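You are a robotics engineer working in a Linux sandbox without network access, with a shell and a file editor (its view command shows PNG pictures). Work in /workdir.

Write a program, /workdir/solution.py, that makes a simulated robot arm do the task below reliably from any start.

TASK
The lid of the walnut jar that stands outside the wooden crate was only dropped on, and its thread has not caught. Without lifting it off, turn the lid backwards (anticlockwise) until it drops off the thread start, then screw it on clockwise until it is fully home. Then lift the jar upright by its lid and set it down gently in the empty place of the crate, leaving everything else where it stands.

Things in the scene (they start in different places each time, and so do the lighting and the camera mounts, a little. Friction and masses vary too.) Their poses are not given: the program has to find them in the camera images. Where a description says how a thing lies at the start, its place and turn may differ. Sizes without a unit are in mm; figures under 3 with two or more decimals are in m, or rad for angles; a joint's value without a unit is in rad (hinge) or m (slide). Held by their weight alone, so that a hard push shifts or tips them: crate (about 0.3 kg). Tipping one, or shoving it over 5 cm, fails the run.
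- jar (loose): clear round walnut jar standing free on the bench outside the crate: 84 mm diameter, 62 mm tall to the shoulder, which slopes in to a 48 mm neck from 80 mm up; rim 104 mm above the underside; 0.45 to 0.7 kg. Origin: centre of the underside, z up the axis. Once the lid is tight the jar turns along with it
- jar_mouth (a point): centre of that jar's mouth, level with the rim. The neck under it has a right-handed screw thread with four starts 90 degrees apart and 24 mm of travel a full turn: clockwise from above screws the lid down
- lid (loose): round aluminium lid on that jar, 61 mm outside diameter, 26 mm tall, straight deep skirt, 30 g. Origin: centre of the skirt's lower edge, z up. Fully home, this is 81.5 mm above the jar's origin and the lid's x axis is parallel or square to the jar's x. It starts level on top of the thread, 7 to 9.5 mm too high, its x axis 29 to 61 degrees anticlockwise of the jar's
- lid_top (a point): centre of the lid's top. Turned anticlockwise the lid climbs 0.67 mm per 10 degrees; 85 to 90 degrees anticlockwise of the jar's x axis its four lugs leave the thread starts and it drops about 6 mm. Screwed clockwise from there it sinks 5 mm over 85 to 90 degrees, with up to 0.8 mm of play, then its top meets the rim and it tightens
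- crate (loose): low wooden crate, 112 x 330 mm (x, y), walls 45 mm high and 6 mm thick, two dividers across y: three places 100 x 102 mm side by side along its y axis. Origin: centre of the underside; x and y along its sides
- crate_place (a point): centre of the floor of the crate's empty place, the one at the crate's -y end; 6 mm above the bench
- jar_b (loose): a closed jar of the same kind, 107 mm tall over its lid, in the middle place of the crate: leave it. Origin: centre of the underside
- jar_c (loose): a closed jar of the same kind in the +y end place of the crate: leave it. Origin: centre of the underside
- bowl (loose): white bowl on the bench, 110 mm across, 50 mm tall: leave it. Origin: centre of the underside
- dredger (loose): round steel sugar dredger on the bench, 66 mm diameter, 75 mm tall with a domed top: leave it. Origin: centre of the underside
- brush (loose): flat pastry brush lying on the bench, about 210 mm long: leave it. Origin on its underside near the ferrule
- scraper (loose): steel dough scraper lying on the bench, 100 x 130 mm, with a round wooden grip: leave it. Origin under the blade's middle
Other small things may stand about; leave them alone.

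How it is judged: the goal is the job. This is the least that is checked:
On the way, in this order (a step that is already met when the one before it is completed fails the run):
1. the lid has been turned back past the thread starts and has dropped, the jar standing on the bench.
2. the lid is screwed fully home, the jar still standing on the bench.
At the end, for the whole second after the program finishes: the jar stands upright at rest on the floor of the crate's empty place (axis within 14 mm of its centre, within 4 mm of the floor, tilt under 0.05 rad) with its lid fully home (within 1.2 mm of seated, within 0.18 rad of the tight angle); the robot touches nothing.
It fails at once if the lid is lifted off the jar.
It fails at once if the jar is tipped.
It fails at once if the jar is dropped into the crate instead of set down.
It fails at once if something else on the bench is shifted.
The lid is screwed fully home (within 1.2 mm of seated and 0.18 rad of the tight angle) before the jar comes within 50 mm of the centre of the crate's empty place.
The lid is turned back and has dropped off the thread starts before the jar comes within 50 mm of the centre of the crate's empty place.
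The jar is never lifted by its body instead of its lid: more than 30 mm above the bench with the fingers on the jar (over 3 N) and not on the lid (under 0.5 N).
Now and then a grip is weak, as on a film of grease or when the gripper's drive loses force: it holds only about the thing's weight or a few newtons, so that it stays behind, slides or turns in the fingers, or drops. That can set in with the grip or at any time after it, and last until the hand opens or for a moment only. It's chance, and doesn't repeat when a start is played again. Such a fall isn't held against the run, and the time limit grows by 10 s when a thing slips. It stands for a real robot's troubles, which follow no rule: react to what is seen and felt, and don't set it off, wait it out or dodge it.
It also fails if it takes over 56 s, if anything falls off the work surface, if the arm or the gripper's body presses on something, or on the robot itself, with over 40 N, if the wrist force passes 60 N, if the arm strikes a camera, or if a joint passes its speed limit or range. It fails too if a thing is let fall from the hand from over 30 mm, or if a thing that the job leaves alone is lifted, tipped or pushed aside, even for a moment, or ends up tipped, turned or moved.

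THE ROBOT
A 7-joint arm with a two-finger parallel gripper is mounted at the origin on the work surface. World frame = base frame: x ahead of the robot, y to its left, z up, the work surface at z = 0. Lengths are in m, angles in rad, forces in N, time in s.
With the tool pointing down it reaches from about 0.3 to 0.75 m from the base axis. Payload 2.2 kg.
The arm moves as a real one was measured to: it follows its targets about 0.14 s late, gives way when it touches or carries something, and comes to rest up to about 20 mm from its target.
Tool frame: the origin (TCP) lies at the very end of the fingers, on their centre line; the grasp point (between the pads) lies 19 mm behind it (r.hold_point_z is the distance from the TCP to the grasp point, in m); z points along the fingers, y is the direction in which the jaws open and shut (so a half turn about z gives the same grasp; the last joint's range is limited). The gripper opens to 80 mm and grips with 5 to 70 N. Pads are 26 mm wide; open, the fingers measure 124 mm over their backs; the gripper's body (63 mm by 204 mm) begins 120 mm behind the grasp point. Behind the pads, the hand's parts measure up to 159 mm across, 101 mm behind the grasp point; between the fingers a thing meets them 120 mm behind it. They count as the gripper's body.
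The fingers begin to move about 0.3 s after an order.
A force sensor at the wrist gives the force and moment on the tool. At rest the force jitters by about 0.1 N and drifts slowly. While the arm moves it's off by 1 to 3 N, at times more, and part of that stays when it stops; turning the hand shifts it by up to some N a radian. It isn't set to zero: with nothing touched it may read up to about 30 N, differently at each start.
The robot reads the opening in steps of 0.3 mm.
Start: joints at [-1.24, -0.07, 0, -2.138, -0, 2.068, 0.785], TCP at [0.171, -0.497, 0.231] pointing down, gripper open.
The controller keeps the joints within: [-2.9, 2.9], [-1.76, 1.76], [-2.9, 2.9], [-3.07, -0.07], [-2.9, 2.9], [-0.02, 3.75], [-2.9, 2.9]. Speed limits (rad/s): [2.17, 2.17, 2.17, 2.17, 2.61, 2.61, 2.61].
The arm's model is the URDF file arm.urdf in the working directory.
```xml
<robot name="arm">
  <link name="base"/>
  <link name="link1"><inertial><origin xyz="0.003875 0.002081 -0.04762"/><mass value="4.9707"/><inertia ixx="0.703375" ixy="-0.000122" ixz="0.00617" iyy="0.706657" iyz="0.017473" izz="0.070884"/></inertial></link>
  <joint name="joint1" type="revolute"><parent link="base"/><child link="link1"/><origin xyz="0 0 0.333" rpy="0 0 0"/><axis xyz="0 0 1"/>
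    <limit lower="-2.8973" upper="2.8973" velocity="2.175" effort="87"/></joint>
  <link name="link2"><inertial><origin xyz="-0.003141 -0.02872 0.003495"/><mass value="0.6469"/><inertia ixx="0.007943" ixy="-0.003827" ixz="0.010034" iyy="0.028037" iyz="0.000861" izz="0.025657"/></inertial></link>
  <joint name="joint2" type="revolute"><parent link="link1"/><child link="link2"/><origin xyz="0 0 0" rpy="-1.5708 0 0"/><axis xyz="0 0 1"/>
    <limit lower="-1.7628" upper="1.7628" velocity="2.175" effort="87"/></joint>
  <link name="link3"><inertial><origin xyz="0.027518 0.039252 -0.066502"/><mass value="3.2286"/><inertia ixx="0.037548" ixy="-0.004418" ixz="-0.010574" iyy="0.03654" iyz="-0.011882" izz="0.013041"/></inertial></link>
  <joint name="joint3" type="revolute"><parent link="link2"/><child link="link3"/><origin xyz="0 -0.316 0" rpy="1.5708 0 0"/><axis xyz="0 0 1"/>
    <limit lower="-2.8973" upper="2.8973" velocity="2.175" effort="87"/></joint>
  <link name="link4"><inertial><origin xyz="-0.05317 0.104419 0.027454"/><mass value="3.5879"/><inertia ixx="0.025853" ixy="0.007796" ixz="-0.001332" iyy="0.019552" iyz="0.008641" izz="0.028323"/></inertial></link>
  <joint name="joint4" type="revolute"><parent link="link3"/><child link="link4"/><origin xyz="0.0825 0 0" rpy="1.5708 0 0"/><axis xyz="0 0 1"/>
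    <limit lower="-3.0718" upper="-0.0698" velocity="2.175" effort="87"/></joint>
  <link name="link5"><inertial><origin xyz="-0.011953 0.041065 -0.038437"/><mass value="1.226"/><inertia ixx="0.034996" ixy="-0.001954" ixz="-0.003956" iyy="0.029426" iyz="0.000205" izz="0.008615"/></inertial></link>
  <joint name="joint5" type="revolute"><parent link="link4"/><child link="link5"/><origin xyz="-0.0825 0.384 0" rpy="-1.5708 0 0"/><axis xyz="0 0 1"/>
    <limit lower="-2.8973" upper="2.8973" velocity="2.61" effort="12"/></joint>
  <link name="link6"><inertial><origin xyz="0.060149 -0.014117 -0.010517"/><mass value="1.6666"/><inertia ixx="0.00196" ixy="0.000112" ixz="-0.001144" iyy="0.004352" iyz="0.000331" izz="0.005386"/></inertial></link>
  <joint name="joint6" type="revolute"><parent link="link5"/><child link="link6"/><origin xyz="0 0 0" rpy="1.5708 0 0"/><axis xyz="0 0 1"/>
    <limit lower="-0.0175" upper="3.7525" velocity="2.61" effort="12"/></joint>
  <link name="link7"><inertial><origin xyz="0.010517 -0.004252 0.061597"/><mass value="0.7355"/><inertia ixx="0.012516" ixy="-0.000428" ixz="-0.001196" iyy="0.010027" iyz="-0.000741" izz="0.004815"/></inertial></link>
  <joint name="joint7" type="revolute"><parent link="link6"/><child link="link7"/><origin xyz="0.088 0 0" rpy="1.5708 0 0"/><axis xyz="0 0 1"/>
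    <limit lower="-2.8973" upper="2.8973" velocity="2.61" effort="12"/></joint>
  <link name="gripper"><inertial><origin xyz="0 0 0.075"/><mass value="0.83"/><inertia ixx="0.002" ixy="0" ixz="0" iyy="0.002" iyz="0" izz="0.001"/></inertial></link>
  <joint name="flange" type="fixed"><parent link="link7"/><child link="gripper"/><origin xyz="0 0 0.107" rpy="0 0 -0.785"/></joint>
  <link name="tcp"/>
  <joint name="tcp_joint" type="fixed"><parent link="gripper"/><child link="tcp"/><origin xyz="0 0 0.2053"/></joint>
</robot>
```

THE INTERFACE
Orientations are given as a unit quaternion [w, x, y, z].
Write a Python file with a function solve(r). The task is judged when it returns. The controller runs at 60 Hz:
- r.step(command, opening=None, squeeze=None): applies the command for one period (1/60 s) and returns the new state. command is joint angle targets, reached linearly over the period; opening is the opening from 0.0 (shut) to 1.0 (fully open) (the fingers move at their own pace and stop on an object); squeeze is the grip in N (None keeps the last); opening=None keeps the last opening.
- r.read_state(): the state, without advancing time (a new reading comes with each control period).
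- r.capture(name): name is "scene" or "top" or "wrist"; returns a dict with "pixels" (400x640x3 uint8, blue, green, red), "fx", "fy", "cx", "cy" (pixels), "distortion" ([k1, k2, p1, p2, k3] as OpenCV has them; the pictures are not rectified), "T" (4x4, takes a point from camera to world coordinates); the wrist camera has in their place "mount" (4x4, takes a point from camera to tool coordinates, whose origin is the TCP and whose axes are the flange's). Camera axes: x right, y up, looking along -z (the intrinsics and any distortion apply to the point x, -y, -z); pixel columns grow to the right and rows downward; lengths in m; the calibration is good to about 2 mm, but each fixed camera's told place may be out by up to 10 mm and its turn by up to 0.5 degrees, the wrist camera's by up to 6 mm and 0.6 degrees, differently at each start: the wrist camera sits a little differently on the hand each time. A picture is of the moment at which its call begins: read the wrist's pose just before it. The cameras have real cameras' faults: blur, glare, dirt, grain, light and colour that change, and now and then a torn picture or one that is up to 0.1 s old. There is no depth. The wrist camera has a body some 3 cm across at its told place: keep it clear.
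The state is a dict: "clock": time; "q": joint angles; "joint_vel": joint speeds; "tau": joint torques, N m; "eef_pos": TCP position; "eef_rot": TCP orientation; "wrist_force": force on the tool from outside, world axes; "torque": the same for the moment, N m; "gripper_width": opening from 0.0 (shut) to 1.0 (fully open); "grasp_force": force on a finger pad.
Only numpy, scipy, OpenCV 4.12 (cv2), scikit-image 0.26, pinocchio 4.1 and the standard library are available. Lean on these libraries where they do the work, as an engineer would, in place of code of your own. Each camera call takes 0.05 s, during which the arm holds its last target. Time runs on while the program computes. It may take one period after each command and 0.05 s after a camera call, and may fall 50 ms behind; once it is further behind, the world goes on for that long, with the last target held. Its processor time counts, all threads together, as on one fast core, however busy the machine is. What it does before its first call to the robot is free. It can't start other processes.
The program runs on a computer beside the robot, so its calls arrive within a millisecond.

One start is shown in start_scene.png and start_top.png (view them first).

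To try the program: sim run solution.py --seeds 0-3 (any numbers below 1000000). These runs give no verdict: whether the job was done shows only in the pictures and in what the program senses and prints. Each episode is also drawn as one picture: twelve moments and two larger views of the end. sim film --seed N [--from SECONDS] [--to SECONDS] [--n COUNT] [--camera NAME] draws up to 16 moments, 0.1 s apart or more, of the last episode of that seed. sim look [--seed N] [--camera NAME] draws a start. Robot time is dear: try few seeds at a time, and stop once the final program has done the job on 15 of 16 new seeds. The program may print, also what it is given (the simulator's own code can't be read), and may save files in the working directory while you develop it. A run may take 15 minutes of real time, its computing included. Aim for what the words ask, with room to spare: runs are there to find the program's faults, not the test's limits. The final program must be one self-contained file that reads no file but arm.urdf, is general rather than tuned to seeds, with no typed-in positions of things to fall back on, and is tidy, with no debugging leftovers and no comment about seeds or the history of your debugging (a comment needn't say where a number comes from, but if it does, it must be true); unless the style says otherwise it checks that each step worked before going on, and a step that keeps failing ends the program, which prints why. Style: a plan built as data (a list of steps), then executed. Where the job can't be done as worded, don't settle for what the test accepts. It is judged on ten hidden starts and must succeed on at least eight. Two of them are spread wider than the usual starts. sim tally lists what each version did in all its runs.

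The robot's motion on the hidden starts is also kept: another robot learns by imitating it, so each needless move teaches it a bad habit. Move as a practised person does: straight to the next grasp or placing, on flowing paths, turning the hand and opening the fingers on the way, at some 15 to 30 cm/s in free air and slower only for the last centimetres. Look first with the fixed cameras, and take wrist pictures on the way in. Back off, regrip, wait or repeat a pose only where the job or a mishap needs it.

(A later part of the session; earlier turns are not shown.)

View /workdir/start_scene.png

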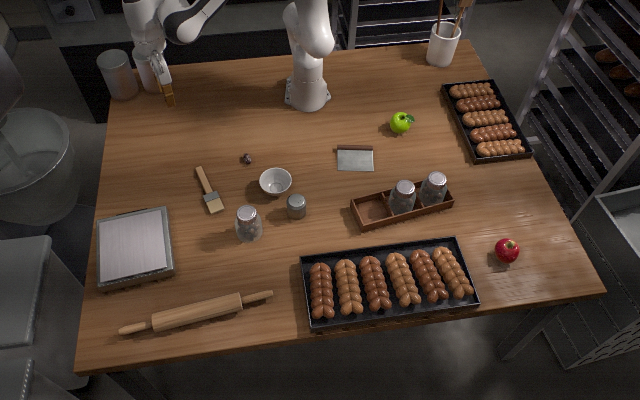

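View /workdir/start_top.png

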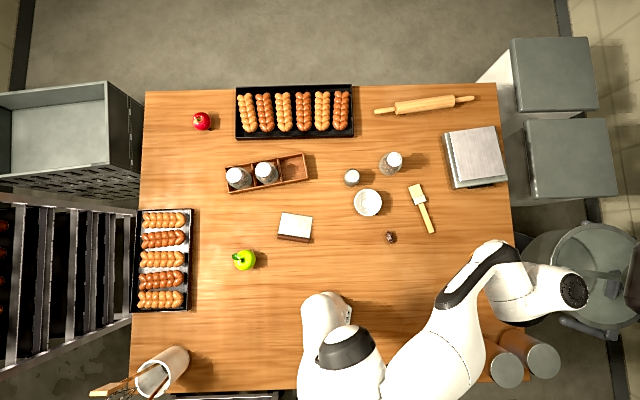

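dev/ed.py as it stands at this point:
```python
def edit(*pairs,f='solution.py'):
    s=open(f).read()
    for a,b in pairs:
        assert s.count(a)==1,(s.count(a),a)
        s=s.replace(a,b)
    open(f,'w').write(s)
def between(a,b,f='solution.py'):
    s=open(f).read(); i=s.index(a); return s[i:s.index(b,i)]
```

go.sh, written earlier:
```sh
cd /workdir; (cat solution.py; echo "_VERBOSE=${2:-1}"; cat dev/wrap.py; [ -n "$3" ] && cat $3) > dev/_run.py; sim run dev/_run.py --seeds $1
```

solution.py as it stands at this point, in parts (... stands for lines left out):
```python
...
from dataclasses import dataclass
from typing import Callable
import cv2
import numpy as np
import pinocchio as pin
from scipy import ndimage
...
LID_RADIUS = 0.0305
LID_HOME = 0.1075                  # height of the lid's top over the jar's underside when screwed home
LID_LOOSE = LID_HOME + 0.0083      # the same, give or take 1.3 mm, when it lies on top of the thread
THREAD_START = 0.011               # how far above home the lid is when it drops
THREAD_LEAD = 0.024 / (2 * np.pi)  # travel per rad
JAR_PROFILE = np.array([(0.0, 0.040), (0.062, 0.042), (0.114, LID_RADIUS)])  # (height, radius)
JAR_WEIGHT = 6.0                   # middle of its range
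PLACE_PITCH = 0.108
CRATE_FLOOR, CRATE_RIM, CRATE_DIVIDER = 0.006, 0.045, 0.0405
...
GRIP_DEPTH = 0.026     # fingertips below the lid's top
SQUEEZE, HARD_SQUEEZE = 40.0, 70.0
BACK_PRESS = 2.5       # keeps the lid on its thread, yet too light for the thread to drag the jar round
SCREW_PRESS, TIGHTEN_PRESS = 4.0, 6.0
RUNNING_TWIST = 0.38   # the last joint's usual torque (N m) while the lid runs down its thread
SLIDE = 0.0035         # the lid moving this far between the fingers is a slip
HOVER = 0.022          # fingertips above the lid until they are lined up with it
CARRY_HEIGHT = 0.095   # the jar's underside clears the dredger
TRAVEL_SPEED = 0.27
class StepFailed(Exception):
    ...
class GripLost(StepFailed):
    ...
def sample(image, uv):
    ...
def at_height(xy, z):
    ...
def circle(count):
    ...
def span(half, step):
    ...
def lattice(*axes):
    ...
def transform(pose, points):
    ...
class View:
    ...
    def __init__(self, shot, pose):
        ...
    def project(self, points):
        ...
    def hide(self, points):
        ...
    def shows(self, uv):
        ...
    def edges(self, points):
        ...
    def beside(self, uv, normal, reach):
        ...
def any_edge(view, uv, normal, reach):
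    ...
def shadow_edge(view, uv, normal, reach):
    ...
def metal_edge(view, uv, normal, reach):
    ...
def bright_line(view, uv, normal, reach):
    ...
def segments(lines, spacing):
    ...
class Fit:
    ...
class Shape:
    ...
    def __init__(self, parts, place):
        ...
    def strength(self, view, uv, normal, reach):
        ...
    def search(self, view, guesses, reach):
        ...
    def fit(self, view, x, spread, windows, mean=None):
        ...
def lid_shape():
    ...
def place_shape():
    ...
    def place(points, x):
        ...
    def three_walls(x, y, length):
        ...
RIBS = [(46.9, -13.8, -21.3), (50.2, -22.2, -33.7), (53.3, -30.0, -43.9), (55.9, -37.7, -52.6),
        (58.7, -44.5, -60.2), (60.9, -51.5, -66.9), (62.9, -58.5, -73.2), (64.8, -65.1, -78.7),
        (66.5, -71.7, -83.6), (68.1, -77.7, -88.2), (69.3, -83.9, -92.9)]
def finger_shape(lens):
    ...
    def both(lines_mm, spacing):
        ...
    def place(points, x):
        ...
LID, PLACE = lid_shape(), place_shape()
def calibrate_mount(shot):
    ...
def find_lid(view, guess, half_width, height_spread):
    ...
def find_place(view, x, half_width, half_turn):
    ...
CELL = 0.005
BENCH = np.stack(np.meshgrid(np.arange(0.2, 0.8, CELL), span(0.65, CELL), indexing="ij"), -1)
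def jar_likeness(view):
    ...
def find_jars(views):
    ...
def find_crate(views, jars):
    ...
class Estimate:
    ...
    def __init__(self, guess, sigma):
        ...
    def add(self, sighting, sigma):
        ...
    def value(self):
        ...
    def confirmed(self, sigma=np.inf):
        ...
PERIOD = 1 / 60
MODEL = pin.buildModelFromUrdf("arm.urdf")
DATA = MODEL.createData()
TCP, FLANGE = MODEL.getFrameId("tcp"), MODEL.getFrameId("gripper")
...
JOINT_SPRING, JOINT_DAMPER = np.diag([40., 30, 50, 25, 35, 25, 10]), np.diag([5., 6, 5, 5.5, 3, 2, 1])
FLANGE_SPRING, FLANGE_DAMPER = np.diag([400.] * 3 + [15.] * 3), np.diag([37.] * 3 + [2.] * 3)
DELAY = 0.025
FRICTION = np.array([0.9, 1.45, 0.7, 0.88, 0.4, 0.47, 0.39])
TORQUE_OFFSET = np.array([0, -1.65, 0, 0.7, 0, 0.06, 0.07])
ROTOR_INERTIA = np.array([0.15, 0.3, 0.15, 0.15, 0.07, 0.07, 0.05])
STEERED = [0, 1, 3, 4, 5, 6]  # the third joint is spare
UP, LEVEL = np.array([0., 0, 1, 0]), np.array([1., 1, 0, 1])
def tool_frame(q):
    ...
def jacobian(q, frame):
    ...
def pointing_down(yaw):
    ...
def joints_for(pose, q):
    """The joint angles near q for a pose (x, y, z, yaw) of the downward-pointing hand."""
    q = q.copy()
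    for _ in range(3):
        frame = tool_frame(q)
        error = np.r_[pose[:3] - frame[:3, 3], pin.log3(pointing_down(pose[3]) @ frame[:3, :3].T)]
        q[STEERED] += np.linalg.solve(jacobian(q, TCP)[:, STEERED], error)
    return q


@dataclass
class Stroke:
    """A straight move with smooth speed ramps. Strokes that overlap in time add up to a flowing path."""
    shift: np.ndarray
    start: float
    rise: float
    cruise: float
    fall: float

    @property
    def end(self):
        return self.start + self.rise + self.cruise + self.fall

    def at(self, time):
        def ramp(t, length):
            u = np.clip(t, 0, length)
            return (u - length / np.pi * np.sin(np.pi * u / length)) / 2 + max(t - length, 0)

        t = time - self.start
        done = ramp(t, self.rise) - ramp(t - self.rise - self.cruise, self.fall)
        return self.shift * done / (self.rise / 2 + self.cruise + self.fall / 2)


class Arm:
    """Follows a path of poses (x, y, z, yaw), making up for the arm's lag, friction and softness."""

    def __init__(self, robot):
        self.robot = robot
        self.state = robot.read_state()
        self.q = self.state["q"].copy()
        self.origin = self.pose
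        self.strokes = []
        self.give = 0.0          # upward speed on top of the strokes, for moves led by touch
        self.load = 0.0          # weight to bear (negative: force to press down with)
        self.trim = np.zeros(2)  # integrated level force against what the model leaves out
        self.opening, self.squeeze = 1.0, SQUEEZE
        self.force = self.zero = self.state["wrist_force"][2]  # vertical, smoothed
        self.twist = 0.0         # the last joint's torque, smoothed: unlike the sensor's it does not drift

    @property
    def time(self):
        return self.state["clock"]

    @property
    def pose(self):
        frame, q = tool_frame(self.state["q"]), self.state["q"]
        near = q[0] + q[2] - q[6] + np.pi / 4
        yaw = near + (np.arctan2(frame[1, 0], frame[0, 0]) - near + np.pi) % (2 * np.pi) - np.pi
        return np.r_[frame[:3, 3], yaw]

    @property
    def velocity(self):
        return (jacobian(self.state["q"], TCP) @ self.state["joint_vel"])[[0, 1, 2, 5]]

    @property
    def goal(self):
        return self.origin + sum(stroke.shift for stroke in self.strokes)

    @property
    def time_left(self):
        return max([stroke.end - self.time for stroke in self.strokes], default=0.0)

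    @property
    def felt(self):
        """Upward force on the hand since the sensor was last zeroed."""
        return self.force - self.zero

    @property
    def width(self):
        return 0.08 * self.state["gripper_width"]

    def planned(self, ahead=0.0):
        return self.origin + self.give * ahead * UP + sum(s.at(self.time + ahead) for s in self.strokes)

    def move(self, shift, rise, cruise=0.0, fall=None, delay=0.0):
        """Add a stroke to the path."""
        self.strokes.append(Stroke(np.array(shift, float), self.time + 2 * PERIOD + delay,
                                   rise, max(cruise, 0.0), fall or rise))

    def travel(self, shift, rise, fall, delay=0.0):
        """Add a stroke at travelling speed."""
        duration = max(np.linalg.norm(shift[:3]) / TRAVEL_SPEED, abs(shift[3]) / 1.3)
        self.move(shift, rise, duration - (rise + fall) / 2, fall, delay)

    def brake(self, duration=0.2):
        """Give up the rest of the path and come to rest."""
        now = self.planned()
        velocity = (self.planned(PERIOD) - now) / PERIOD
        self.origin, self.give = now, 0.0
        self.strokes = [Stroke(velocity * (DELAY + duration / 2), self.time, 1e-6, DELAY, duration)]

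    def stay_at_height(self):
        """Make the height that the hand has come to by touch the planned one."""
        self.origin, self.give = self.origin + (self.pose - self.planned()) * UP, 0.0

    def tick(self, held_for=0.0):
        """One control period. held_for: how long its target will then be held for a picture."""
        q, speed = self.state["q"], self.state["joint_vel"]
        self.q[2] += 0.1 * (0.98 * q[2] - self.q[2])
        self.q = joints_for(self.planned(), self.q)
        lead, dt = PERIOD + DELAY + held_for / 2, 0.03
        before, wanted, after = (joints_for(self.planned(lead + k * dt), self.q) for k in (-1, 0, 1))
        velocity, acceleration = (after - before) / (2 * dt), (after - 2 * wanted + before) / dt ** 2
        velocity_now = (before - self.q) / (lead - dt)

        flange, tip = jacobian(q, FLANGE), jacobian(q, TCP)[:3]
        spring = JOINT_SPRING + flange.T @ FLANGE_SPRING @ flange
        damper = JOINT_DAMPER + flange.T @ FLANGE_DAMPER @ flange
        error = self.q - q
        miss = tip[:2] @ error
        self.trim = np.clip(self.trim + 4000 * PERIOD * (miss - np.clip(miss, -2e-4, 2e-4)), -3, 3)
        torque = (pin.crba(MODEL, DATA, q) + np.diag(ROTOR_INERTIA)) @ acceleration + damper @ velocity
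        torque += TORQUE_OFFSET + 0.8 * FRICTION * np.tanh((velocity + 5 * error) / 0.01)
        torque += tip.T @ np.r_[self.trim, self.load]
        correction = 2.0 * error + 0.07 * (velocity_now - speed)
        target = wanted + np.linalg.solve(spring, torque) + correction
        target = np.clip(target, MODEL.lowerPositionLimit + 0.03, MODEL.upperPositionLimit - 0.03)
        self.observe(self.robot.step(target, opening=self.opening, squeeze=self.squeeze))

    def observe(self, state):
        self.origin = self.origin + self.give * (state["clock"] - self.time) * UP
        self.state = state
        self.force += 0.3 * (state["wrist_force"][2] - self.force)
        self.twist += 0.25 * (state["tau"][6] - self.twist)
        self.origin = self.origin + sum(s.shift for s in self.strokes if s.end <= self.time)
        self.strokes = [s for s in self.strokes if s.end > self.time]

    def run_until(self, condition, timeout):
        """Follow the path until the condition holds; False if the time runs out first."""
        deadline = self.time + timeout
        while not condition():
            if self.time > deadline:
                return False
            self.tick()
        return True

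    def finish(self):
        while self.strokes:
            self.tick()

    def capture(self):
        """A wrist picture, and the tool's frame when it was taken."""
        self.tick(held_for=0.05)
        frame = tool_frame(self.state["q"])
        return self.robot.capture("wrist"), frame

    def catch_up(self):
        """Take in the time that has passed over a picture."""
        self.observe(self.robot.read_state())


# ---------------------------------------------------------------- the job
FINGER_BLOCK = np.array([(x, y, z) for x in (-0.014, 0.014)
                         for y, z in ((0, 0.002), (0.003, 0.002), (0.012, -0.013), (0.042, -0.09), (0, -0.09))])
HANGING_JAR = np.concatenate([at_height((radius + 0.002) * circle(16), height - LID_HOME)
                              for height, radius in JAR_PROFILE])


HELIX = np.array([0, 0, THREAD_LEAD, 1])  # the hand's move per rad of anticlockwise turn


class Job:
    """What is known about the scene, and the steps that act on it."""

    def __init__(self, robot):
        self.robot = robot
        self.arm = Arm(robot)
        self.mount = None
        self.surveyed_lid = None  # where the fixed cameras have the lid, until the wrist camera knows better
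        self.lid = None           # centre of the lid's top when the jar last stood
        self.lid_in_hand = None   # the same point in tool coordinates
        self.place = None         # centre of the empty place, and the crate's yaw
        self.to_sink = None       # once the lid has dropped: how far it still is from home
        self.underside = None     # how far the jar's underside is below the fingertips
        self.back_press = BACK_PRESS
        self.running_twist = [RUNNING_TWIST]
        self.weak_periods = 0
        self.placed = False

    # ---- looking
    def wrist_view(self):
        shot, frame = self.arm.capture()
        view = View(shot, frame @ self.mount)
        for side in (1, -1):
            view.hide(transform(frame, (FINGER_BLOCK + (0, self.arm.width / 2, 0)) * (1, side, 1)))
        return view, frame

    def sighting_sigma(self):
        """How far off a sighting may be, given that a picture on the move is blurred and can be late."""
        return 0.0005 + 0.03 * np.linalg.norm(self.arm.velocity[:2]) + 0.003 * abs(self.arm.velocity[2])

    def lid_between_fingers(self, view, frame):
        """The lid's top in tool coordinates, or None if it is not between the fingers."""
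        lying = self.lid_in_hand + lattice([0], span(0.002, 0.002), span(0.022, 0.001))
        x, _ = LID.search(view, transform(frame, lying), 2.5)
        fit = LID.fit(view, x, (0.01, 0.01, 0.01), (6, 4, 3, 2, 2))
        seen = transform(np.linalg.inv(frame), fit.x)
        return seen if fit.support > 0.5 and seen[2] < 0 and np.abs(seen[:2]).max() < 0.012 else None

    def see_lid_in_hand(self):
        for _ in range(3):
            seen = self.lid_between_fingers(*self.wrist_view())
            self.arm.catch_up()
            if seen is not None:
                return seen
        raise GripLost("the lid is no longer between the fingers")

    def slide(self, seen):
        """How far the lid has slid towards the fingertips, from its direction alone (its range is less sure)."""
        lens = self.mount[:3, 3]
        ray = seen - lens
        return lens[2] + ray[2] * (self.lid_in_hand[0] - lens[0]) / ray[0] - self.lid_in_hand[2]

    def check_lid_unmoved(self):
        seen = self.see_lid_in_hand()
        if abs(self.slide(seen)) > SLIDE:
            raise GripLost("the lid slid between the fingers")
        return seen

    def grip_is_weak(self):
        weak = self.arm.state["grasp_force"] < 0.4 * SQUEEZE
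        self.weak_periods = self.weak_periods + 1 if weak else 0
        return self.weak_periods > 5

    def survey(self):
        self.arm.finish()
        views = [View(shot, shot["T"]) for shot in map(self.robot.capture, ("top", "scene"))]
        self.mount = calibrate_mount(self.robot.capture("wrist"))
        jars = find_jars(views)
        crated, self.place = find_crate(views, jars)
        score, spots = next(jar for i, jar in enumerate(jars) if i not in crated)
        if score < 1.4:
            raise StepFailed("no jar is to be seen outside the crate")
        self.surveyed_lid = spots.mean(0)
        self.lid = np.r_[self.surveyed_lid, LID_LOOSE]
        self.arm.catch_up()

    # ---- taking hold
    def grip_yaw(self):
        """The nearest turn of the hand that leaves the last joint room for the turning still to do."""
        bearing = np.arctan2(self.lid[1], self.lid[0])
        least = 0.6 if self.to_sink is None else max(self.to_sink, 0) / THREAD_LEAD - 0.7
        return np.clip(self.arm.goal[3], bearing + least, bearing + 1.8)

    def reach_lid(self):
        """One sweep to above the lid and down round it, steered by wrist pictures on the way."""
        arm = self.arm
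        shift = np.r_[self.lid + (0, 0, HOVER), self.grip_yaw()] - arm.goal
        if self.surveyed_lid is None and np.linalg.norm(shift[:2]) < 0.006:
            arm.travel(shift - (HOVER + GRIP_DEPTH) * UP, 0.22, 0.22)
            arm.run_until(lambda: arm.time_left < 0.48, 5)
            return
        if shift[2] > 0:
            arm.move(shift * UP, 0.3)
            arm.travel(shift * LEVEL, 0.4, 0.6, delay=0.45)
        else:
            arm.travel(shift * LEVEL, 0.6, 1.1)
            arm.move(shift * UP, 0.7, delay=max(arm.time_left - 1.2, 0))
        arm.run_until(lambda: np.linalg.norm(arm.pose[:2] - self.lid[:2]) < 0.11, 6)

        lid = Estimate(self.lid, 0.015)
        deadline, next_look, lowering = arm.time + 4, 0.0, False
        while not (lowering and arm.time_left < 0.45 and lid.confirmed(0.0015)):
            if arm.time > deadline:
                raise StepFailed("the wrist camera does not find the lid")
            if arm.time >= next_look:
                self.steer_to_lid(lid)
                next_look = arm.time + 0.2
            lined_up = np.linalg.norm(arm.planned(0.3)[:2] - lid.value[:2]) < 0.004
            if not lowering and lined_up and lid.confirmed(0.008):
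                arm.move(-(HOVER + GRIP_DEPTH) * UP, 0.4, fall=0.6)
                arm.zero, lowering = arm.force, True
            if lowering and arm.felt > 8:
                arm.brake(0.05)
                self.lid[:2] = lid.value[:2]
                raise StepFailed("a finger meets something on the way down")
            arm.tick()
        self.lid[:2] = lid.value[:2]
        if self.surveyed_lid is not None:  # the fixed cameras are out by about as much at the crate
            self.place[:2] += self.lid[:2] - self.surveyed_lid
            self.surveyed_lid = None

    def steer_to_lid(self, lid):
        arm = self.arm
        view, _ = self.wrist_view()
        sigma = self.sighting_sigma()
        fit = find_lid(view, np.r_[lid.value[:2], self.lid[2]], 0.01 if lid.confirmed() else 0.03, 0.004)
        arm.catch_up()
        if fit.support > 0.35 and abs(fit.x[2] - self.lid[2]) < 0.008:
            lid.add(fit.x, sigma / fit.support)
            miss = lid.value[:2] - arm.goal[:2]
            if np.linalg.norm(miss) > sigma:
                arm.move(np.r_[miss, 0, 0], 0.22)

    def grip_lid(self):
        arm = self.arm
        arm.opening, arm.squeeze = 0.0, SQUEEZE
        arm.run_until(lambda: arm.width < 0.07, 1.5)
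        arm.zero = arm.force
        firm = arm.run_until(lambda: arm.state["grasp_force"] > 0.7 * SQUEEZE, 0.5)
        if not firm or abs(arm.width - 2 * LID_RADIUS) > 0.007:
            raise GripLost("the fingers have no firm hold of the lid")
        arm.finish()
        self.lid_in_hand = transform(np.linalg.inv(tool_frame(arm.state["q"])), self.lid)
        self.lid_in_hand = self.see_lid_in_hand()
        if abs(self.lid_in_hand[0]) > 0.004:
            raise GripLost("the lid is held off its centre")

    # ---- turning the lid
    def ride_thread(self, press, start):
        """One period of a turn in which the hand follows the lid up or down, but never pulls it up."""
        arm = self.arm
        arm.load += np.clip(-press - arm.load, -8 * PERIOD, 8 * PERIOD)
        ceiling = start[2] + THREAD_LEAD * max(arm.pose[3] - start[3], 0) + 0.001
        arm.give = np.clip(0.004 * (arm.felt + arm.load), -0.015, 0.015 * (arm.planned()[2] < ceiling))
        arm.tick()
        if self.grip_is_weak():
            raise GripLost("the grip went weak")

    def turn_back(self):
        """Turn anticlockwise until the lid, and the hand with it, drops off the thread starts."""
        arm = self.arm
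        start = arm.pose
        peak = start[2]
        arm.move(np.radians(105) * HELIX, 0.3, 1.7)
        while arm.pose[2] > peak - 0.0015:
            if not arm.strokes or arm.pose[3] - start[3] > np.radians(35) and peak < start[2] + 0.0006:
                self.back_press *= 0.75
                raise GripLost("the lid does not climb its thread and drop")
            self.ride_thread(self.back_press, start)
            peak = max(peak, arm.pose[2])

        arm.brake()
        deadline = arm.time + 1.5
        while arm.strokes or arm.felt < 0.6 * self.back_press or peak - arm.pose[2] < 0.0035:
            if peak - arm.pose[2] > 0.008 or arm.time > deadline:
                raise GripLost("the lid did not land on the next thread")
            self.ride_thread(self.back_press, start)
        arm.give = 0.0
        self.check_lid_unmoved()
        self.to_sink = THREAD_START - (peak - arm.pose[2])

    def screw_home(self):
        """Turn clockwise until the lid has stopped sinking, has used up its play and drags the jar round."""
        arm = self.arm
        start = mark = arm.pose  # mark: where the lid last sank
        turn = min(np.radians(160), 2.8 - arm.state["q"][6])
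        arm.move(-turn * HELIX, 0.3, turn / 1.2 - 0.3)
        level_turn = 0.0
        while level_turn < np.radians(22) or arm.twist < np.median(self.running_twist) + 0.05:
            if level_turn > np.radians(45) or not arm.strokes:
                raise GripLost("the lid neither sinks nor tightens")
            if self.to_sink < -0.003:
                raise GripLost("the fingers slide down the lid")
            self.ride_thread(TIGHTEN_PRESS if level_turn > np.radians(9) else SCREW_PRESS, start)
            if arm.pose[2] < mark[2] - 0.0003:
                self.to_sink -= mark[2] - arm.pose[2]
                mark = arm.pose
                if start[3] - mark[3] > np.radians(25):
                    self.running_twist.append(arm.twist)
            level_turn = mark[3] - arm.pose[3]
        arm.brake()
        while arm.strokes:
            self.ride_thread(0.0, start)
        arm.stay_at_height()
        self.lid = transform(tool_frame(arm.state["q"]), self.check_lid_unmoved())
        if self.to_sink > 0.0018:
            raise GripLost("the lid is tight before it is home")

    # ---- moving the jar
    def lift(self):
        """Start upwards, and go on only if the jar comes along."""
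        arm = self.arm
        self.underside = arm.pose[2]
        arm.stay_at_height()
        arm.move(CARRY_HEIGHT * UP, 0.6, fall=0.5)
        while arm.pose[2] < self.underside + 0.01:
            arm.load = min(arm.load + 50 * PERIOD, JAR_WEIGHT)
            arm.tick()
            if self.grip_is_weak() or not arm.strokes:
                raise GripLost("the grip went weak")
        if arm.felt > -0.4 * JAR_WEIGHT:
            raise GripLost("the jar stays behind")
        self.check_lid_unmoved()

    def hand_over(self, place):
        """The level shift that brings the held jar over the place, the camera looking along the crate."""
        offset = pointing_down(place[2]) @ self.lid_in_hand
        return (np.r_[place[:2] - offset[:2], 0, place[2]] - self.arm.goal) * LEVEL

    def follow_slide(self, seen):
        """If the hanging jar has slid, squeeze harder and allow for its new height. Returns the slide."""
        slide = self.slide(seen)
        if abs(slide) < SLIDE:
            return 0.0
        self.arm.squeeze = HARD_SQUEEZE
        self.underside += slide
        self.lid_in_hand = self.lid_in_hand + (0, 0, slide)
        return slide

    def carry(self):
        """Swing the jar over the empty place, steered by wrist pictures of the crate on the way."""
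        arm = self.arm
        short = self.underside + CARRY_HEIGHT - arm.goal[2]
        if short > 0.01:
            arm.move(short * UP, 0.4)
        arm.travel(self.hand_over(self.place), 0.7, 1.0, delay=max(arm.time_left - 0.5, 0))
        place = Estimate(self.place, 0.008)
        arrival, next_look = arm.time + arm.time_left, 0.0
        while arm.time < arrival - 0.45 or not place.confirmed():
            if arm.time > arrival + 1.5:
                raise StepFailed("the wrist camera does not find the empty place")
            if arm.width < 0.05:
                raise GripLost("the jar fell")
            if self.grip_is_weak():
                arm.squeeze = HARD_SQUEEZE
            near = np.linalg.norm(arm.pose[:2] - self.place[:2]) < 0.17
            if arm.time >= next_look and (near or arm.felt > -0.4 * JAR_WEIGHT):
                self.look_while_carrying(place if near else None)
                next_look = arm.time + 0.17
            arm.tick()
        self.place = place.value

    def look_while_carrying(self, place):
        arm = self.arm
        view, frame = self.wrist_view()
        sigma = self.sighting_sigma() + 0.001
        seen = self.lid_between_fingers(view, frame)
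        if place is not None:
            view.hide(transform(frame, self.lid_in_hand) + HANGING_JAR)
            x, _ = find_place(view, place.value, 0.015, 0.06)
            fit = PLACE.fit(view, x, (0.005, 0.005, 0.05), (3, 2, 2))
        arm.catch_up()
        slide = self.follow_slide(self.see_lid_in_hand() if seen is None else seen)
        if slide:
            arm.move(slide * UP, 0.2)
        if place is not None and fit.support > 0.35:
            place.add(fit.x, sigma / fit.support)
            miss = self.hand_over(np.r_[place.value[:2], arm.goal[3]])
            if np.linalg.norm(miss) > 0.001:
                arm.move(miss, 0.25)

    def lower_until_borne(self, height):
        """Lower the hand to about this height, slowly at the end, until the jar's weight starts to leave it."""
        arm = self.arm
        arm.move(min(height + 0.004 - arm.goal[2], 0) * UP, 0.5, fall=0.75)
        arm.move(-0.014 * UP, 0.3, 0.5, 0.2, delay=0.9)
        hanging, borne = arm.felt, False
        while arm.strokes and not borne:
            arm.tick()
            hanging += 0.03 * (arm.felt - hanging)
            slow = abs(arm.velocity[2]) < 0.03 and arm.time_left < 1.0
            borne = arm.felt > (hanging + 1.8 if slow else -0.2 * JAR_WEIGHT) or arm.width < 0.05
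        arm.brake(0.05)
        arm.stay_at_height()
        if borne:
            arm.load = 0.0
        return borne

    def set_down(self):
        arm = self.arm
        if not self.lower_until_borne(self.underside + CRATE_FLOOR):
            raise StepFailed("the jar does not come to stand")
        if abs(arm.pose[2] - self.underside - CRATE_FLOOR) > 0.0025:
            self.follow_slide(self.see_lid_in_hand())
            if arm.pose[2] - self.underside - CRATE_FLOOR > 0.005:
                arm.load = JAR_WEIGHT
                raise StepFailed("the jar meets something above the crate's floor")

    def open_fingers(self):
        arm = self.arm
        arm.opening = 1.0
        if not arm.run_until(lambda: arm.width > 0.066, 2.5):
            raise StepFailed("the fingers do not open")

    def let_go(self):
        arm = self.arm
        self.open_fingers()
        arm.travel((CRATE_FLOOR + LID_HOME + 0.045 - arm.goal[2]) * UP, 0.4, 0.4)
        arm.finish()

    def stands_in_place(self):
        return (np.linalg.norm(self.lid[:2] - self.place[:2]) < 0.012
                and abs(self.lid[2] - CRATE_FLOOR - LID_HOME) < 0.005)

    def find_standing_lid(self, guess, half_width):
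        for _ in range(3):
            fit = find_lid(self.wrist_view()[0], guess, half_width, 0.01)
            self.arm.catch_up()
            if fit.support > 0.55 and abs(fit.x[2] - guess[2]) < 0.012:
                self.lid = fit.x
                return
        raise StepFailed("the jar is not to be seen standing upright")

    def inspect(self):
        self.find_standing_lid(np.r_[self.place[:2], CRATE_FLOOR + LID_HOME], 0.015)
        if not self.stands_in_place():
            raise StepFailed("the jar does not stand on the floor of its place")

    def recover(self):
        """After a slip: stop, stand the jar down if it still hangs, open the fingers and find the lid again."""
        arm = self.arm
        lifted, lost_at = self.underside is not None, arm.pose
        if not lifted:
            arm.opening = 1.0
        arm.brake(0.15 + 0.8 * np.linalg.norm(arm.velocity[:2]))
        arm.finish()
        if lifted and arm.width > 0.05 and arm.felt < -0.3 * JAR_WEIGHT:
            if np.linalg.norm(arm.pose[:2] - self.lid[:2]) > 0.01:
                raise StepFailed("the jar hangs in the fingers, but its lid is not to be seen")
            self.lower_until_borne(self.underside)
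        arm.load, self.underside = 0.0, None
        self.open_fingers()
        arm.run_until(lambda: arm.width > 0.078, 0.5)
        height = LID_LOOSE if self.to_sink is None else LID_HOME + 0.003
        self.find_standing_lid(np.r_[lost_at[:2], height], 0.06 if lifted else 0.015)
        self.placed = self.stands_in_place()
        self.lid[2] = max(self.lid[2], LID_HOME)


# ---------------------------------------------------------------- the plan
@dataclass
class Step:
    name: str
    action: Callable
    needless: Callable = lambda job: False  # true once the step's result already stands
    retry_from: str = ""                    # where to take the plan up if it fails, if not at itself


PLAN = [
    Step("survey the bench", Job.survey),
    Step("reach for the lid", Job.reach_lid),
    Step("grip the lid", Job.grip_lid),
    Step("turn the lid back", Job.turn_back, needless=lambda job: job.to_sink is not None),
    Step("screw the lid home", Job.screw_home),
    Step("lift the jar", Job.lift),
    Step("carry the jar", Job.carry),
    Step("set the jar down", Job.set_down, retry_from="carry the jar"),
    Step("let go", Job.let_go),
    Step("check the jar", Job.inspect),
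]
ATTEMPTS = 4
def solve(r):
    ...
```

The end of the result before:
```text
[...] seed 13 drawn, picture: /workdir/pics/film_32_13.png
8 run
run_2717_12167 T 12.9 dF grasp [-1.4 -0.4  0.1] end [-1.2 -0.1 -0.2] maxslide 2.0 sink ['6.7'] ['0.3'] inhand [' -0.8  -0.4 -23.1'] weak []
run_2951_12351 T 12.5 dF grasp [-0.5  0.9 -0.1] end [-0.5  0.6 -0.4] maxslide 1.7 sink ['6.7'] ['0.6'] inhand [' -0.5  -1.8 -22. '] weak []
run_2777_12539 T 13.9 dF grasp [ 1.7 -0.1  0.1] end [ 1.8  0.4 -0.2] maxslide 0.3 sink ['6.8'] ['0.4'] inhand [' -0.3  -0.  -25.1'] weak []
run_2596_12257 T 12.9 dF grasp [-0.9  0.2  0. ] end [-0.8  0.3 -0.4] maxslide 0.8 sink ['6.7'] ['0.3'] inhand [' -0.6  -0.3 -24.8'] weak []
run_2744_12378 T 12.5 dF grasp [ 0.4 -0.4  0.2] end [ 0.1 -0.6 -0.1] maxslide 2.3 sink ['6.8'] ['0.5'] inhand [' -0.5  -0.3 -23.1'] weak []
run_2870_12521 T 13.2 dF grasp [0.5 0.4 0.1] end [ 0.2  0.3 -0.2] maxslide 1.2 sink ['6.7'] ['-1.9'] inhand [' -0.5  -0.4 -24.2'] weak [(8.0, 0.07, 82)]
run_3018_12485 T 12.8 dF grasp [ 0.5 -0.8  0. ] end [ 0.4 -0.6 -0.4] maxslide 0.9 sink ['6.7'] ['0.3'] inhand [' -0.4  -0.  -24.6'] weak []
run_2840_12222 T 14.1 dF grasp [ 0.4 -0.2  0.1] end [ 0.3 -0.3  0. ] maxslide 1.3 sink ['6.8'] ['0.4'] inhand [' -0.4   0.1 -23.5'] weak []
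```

```bash
cd /workdir; python3 -B - <<'E'
import sys; sys.path.insert(0,'dev')
from ed import *
edit(
("""            if self.to_sink < -0.003:
""","""            if start[2] - arm.pose[2] > THREAD_LEAD * (start[3] - arm.pose[3]) + SLIDE:
"""),
("        least = 0.6 if self.to_sink is None else max(self.to_sink, 0) / THREAD_LEAD - 0.7\n",
 "        least = 0.6 if self.to_sink is None else min((self.lid[2] - LID_HOME) / THREAD_LEAD - 0.8, 1.0)\n"),
("how far it still is from home","how far, at the least, it still is from home"),
("deadline = arm.time + 1.5\n","deadline = arm.time + 1.0\n"),
("self.back_press *= 0.75","self.back_press = 0.7 * BACK_PRESS  # in case the jar turned along"),
)
E
cat > dev/inject.py <<'E'
# dev only: emulate weak grips by easing the fingers off the lid
_CASES=eval(open('dev/cases.txt').read())
_F={'t0':None,'over':False,'stage':None}
def _mark(name):
    for s in PLAN:
        if s.action.__name__==name:
            def g(job,f=s.action):
                if _F['t0'] is None: _F['t0']=job.arm.time
                return f(job)
            s.action=g
_st=_R.step; _rs=_R.read_state
def _fake(st):
    if _F.get('on') and _F['case'][3]: st=dict(st,grasp_force=40.0)
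    return st
def _step(s,c,opening=None,squeeze=None):
    if 'case' not in _F:
        _F['case']=_CASES[int(_PICS[0][2]['T'][0,3]*1e4)]; _mark(_F['case'][0]); _say('CASE',_F['case'])
    name,delay,dur,fake=_F['case']; t=_now(); _F['on']=False
    if _F['t0'] is not None and not _F['over'] and t>_F['t0']+delay:
        if opening==1.0 or t>_F['t0']+delay+dur: _F['over']=True
        else: opening=0.785; _F['on']=True
    return _fake(_st(s,c,opening=opening,squeeze=squeeze))
_R.step=_step; _R.read_state=lambda s:_fake(_rs(s))
E
cat > dev/cases.txt <<'E'
{2813:('carry',1.0,0.5,False), 2757:('screw_home',1.95,9,True), 2770:('screw_home',0.3,9,True), 3055:('turn_back',0.1,9,True), 2932:('set_down',0.45,0.5,False), 2816:('carry',0.1,0.5,False)}
E
bash dev/go.sh 0-5 1 dev/inject.py | grep -v "fit \|slide \[" | cut -c1-150
```

```text
seed 0: ran (13.05 s, 0.4 s of it while the program computed)
  peaks (forces smoothed over 0.04 s; joint_speed as a share of its limit): {'wrist_N': 8.5, 'joint_speed': 0.46}
  printed:
    10.1 s, carry the jar: the lid is no longer between the fingers
    Giving up: the jar is not to be seen standing upright.
    run_2813_12375
    0.55 == survey lid [ 490.1 -133.8  115.8] inhand None place [ 442.7  252.8 -302.2] z [230.5] yaw -71 tosink [0]
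    0.55 CASE ('carry', 1.0, 0.5, False)
    3.52 == reach_lid lid [ 494.8 -133.1  115.8] inhand None place [ 447.4  253.5 -302.2] z [104.3] yaw 19 tosink [0]
    4.15 == grip_lid lid [ 494.8 -133.1  115.8] inhand [ -0.9  -0.3 -24.7] place [ 447.4  253.5 -302.2] z [90.7] yaw 19 tosink [0]
    5.55 == turn_back lid [ 494.8 -133.1  115.8] inhand [ -0.9  -0.3 -24.7] place [ 447.4  253.5 -302.2] z [88.3] yaw 74 tosink [6.7]
    7.72 == screw_home lid [ 494.9 -131.9  107.8] inhand [ -0.9  -0.3 -24.7] place [ 447.4  253.5 -302.2] z [82.] yaw -50 tosink [0.2]
    8.15 == lift lid [ 494.9 -131.9  107.8] inhand [ -0.9  -0.3 -24.7] place [ 447.4  253.5 -302.2] z [101.8] yaw -50 tosink [0.2]
    10.07   FAILED carry the lid is no longer between the fingers
    10.07 == carry lid [ 494.9 -131.9  107.8] inhand [ -0.9  -0.3 -20.5] place [ 447.4  253.5 -302.2] z [185.] yaw -21 tosink [0.2]
    11.75   FAILED recover the jar is not to be seen standing upright
    11.75 == recover lid [ 494.9 -131.9  107.8] inhand [ -0.9  -0.3 -20.5] place [ 447.4  253.5 -302.2] z [180.8] yaw -18 tosink [0.2]
seed 1: ran (18.01 s, 0.38 s of it while the program computed)
  peaks (forces smoothed over 0.04 s; joint_speed as a share of its limit): {'wrist_N': 7.25, 'joint_speed': 0.46}
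  printed:
    8.8 s, lift the jar: the jar stays behind
    Done after 16.7 s: the jar stands in the crate, its lid screwed home.
    run_2757_12162
    0.53 == survey lid [ 649.1 -224.1  115.8] inhand None place [595.6 229.3 271. ] z [230.5] yaw -71 tosink [0]
    0.53 CASE ('screw_home', 1.95, 9, True)
    3.73 == reach_lid lid [ 647.4 -231.3  115.8] inhand None place [593.8 222.2 271. ] z [103.9] yaw 15 tosink [0]
    4.36 == grip_lid lid [ 647.4 -231.3  115.8] inhand [  0.7  -0.  -24.6] place [593.8 222.2 271. ] z [90.] yaw 15 tosink [0]
    6.11 == turn_back lid [ 647.4 -231.3  115.8] inhand [  0.7  -0.  -24.6] place [593.8 222.2 271. ] z [88.7] yaw 88 tosink [6.9]
    8.53 == screw_home lid [ 648.5 -231.9  106.5] inhand [  0.7  -0.  -24.6] place [593.8 222.2 271. ] z [81.1] yaw -53 tosink [0.4]
    8.82   FAILED lift the jar stays behind
    8.82 == lift lid [ 648.5 -231.9  106.5] inhand [  0.7  -0.  -24.6] place [593.8 222.2 271. ] z [92.5] yaw -53 tosink [0.4]
    9.59 == recover lid [ 648.  -231.6  107.5] inhand [  0.7  -0.  -24.6] place [593.8 222.2 271. ] z [95.] yaw -53 tosink [0.4]
    9.59 == reach_lid lid [ 648.  -231.6  107.5] inhand [  0.7  -0.  -24.6] place [593.8 222.2 271. ] z [95.] yaw -53 tosink [0.4]
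    10.22 == grip_lid lid [ 648.  -231.6  107.5] inhand [  0.9  -0.  -25.2] place [593.8 222.2 271. ] z [81.8] yaw -53 tosink [0.4]
    11.04 == screw_home lid [ 648.4 -232.3  106.6] inhand [  0.9  -0.  -25.2] place [593.8 222.2 271. ] z [81.7] yaw -84 tosink [0.4]
    11.46 == lift lid [ 648.4 -232.3  106.6] inhand [  0.9  -0.  -25.2] place [593.8 222.2 271. ] z [99.9] yaw -85 tosink [0.4]
    14.03 == carry lid [ 648.4 -232.3  106.6] inhand [  0.9  -0.  -25.2] place [596.7 225.4 281.5] z [176.8] yaw 15 tosink [0.4]
    15.36 == set_down lid [ 648.4 -232.3  106.6] inhand [  0.9  -0.  -25.2] place [596.7 225.4 281.5] z [87.7] yaw 16 tosink [0.4]
    16.64 == let_go lid [ 648.4 -232.3  106.6] inhand [  0.9  -0.  -25.2] place [596.7 225.4 281.5] z [158.1] yaw 16 tosink [0.4]
    16.71 == inspect lid [596.4 225.1 114.1] inhand [  0.9  -0.  -25.2] place [596.7 225.4 281.5] z [158.1] yaw 16 tosink [0.4]
seed 2: ran (16.51 s, 0.42 s of it while the program computed)
  peaks (forces smoothed over 0.04 s; joint_speed as a share of its limit): {'wrist_N': 7.64, 'joint_speed': 0.46}
  printed:
    7.0 s, screw the lid home: the fingers slide down the lid
    Done after 15.2 s: the jar stands in the crate, its lid screwed home.
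    run_2770_12219
    0.57 == survey lid [ 592.  -253.8  115.8] inhand None place [ 570.5  165.7 -260.8] z [230.5] yaw -71 tosink [0]
    0.57 CASE ('screw_home', 0.3, 9, True)
    3.79 == reach_lid lid [ 591.3 -258.   115.8] inhand None place [ 569.7  161.5 -260.8] z [104.] yaw 11 tosink [0]
    4.42 == grip_lid lid [ 591.3 -258.   115.8] inhand [ -0.3  -0.  -23.4] place [ 569.7  161.5 -260.8] z [90.5] yaw 11 tosink [0]
    6.17 == turn_back lid [ 591.3 -258.   115.8] inhand [ -0.3  -0.  -23.4] place [ 569.7  161.5 -260.8] z [89.4] yaw 84 tosink [6.8]
    6.97   FAILED screw_home the fingers slide down the lid
    6.97 == screw_home lid [ 591.3 -258.   115.8] inhand [ -0.3  -0.  -23.4] place [ 569.7  161.5 -260.8] z [82.5] yaw 42 tosink [0.]
    7.62 == recover lid [ 590.7 -257.7  109.8] inhand [ -0.3  -0.  -23.4] place [ 569.7  161.5 -260.8] z [83.] yaw 35 tosink [0.]
    7.62 == reach_lid lid [ 590.7 -257.7  109.8] inhand [ -0.3  -0.  -23.4] place [ 569.7  161.5 -260.8] z [83.] yaw 35 tosink [0.]
    8.26 == grip_lid lid [ 590.7 -257.7  109.8] inhand [ -0.2  -0.5 -26.9] place [ 569.7  161.5 -260.8] z [83.6] yaw 35 tosink [0.]
    9.91 == screw_home lid [ 591.1 -257.5  106.6] inhand [ -0.2  -0.5 -26.9] place [ 569.7  161.5 -260.8] z [79.5] yaw -54 tosink [-4.1]
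    10.34 == lift lid [ 591.1 -257.5  106.6] inhand [ -0.2  -0.5 -26.9] place [ 569.7  161.5 -260.8] z [99.7] yaw -54 tosink [-4.1]
    12.54 == carry lid [ 591.1 -257.5  106.6] inhand [ -0.2  -0.5 -26.9] place [ 570.2  157.7 -243.6] z [174.4] yaw -16 tosink [-4.1]
    13.86 == set_down lid [ 591.1 -257.5  106.6] inhand [ -0.2  -0.5 -26.9] place [ 570.2  157.7 -243.6] z [85.7] yaw -15 tosink [-4.1]
    15.14 == let_go lid [ 591.1 -257.5  106.6] inhand [ -0.2  -0.5 -26.9] place [ 570.2  157.7 -243.6] z [158.1] yaw -15 tosink [-4.1]
    15.21 == inspect lid [570.2 156.8 113.8] inhand [ -0.2  -0.5 -26.9] place [ 570.2  157.7 -243.6] z [158.2] yaw -15 tosink [-4.1]
seed 3: ran (16.48 s, 0.45 s of it while the program computed)
  peaks (forces smoothed over 0.04 s; joint_speed as a share of its limit): {'wrist_N': 7.88, 'joint_speed': 0.46}
  printed:
    5.3 s, turn the lid back: the lid did not land on the next thread
    Done after 15.2 s: the jar stands in the crate, its lid screwed home.
    run_3055_12540
    0.60 == survey lid [ 576.2 -296.6  115.8] inhand None place [518.4 151.7  65.9] z [230.5] yaw -71 tosink [0]
    0.60 CASE ('turn_back', 0.1, 9, True)
    3.42 == reach_lid lid [ 573.8 -291.1  115.8] inhand None place [516.  157.2  65.9] z [105.2] yaw 7 tosink [0]
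    4.05 == grip_lid lid [ 573.8 -291.1  115.8] inhand [ -0.4  -0.7 -24.3] place [516.  157.2  65.9] z [90.5] yaw 7 tosink [0]
    5.30   FAILED turn_back the lid did not land on the next thread
    5.30 == turn_back lid [ 573.8 -291.1  115.8] inhand [ -0.4  -0.7 -24.3] place [516.  157.2  65.9] z [83.2] yaw 42 tosink [0]
    5.88 == recover lid [ 573.6 -291.   115. ] inhand [ -0.4  -0.7 -24.3] place [516.  157.2  65.9] z [82.2] yaw 42 tosink [0]
    5.88 == reach_lid lid [ 573.6 -291.   115. ] inhand [ -0.4  -0.7 -24.3] place [516.  157.2  65.9] z [82.2] yaw 42 tosink [0]
    6.52 == grip_lid lid [ 573.6 -291.   115. ] inhand [ -0.2  -0.5 -26.1] place [516.  157.2  65.9] z [88.6] yaw 42 tosink [0]
    7.62 == turn_back lid [ 573.6 -291.   115. ] inhand [ -0.2  -0.5 -26.1] place [516.  157.2  65.9] z [85.1] yaw 81 tosink [6.7]
    9.75 == screw_home lid [ 573.8 -291.   106.3] inhand [ -0.2  -0.5 -26.1] place [516.  157.2  65.9] z [78.8] yaw -40 tosink [0.6]
    10.17 == lift lid [ 573.8 -291.   106.3] inhand [ -0.2  -0.5 -26.1] place [516.  157.2  65.9] z [96.8] yaw -40 tosink [0.6]
    12.50 == carry lid [ 573.8 -291.   106.3] inhand [ -0.2  -0.5 -26.1] place [515.9 157.   63.8] z [174.] yaw 2 tosink [0.6]
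    13.83 == set_down lid [ 573.8 -291.   106.3] inhand [ -0.2  -0.5 -26.1] place [515.9 157.   63.8] z [85.] yaw 4 tosink [0.6]
    15.12 == let_go lid [ 573.8 -291.   106.3] inhand [ -0.2  -0.5 -26.1] place [515.9 157.   63.8] z [158.2] yaw 4 tosink [0.6]
    15.18 == inspect lid [517.  156.4 114.6] inhand [ -0.2  -0.5 -26.1] place [515.9 157.   63.8] z [158.2] yaw 4 tosink [0.6]
seed 4: ran (16.01 s, 0.12 s of it while the program computed)
  peaks (forces smoothed over 0.04 s; joint_speed as a share of its limit): {'wrist_N': 7.81, 'joint_speed': 0.46}
  printed:
    4.4 s, turn the lid back: the grip went weak
    Done after 14.7 s: the jar stands in the crate, its lid screwed home.
    run_2932_12383
    0.28 == survey lid [ 637.8 -184.9  115.8] inhand None place [ 490.2  299.8 -250.5] z [230.5] yaw -71 tosink [0]
    0.28 CASE ('set_down', 0.45, 0.5, False)
    3.49 == reach_lid lid [ 649.7 -185.   115.8] inhand None place [ 502.1  299.7 -250.5] z [105.1] yaw 18 tosink [0]
    4.12 == grip_lid lid [ 649.7 -185.   115.8] inhand [ -0.5  -0.6 -23.6] place [ 502.1  299.7 -250.5] z [90.4] yaw 18 tosink [0]
    4.36   FAILED turn_back the grip went weak
    4.36 == turn_back lid [ 649.7 -185.   115.8] inhand [ -0.5  -0.6 -23.6] place [ 502.1  299.7 -250.5] z [89.9] yaw 21 tosink [0]
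    4.96 == recover lid [ 648.8 -184.9  113. ] inhand [ -0.5  -0.6 -23.6] place [ 502.1  299.7 -250.5] z [88.2] yaw 25 tosink [0]
    4.96 == reach_lid lid [ 648.8 -184.9  113. ] inhand [ -0.5  -0.6 -23.6] place [ 502.1  299.7 -250.5] z [88.2] yaw 25 tosink [0]
    5.61 == grip_lid lid [ 648.8 -184.9  113. ] inhand [  0.   -0.6 -26.4] place [ 502.1  299.7 -250.5] z [87.] yaw 25 tosink [0]
    7.36 == turn_back lid [ 648.8 -184.9  113. ] inhand [  0.   -0.6 -26.4] place [ 502.1  299.7 -250.5] z [85.3] yaw 91 tosink [7.]
    9.53 == screw_home lid [ 649.2 -185.   107.2] inhand [  0.   -0.6 -26.4] place [ 502.1  299.7 -250.5] z [78.8] yaw -33 tosink [0.6]
    9.96 == lift lid [ 649.2 -185.   107.2] inhand [  0.   -0.6 -26.4] place [ 502.1  299.7 -250.5] z [98.6] yaw -33 tosink [0.6]
    12.47 == carry lid [ 649.2 -185.   107.2] inhand [  0.   -0.6 -26.4] place [ 501.8  299.5 -248.7] z [173.6] yaw -15 tosink [0.6]
    13.44 == set_down lid [ 649.2 -185.   107.2] inhand [  0.   -0.6 -11.8] place [ 501.8  299.5 -248.7] z [100.5] yaw -14 tosink [0.6]
    14.64 == let_go lid [ 649.2 -185.   107.2] inhand [  0.   -0.6 -11.8] place [ 501.8  299.5 -248.7] z [158.2] yaw -14 tosink [0.6]
    14.71 == inspect lid [502.4 295.8 114.9] inhand [  0.   -0.6 -11.8] place [ 501.8  299.5 -248.7] z [158.2] yaw -14 tosink [0.6]
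seed 5: ran (11.6 s, 0.08 s of it while the program computed)
  peaks (forces smoothed over 0.04 s; joint_speed as a share of its limit): {'wrist_N': 6.89, 'joint_speed': 0.46}
  printed:
    8.6 s, carry the jar: the lid is no longer between the fingers
    Giving up: the jar is not to be seen standing upright.
    run_2816_12471
    0.23 == survey lid [ 427.1 -136.4  115.8] inhand None place [ 573.4  204.4 -115.9] z [230.5] yaw -71 tosink [0]
    0.23 CASE ('carry', 0.1, 0.5, False)
    3.02 == reach_lid lid [ 429.3 -132.   115.8] inhand None place [ 575.6  208.8 -115.9] z [104.4] yaw 17 tosink [0]
    3.65 == grip_lid lid [ 429.3 -132.   115.8] inhand [ -0.3   0.2 -24.4] place [ 575.6  208.8 -115.9] z [90.9] yaw 17 tosink [0]
    4.97 == turn_back lid [ 429.3 -132.   115.8] inhand [ -0.3   0.2 -24.4] place [ 575.6  208.8 -115.9] z [88.2] yaw 67 tosink [6.8]
    7.13 == screw_home lid [ 429.5 -131.8  106.5] inhand [ -0.3   0.2 -24.4] place [ 575.6  208.8 -115.9] z [81.7] yaw -57 tosink [0.4]
    7.55 == lift lid [ 429.5 -131.8  106.5] inhand [ -0.3   0.2 -24.4] place [ 575.6  208.8 -115.9] z [100.9] yaw -57 tosink [0.4]
    8.55   FAILED carry the lid is no longer between the fingers
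    8.55 == carry lid [ 429.5 -131.8  106.5] inhand [ -0.3   0.2 -13. ] place [ 575.6  208.8 -115.9] z [191.9] yaw -43 tosink [0.4]
    10.30   FAILED recover the jar is not to be seen standing upright
    10.30 == recover lid [ 429.5 -131.8  106.5] inhand [ -0.3   0.2 -13. ] place [ 575.6  208.8 -115.9] z [187.8] yaw -35 tosink [0.4]
seed 0 drawn, picture: /workdir/pics/film_38_0.png
seed 1 drawn, picture: /workdir/pics/film_38_1.png
seed 2 drawn, picture: /workdir/pics/film_38_2.png
seed 3 drawn, picture: /workdir/pics/film_38_3.png
seed 4 drawn, picture: /workdir/pics/film_38_4.png
seed 5 drawn, picture: /workdir/pics/film_38_5.png
6 run
```

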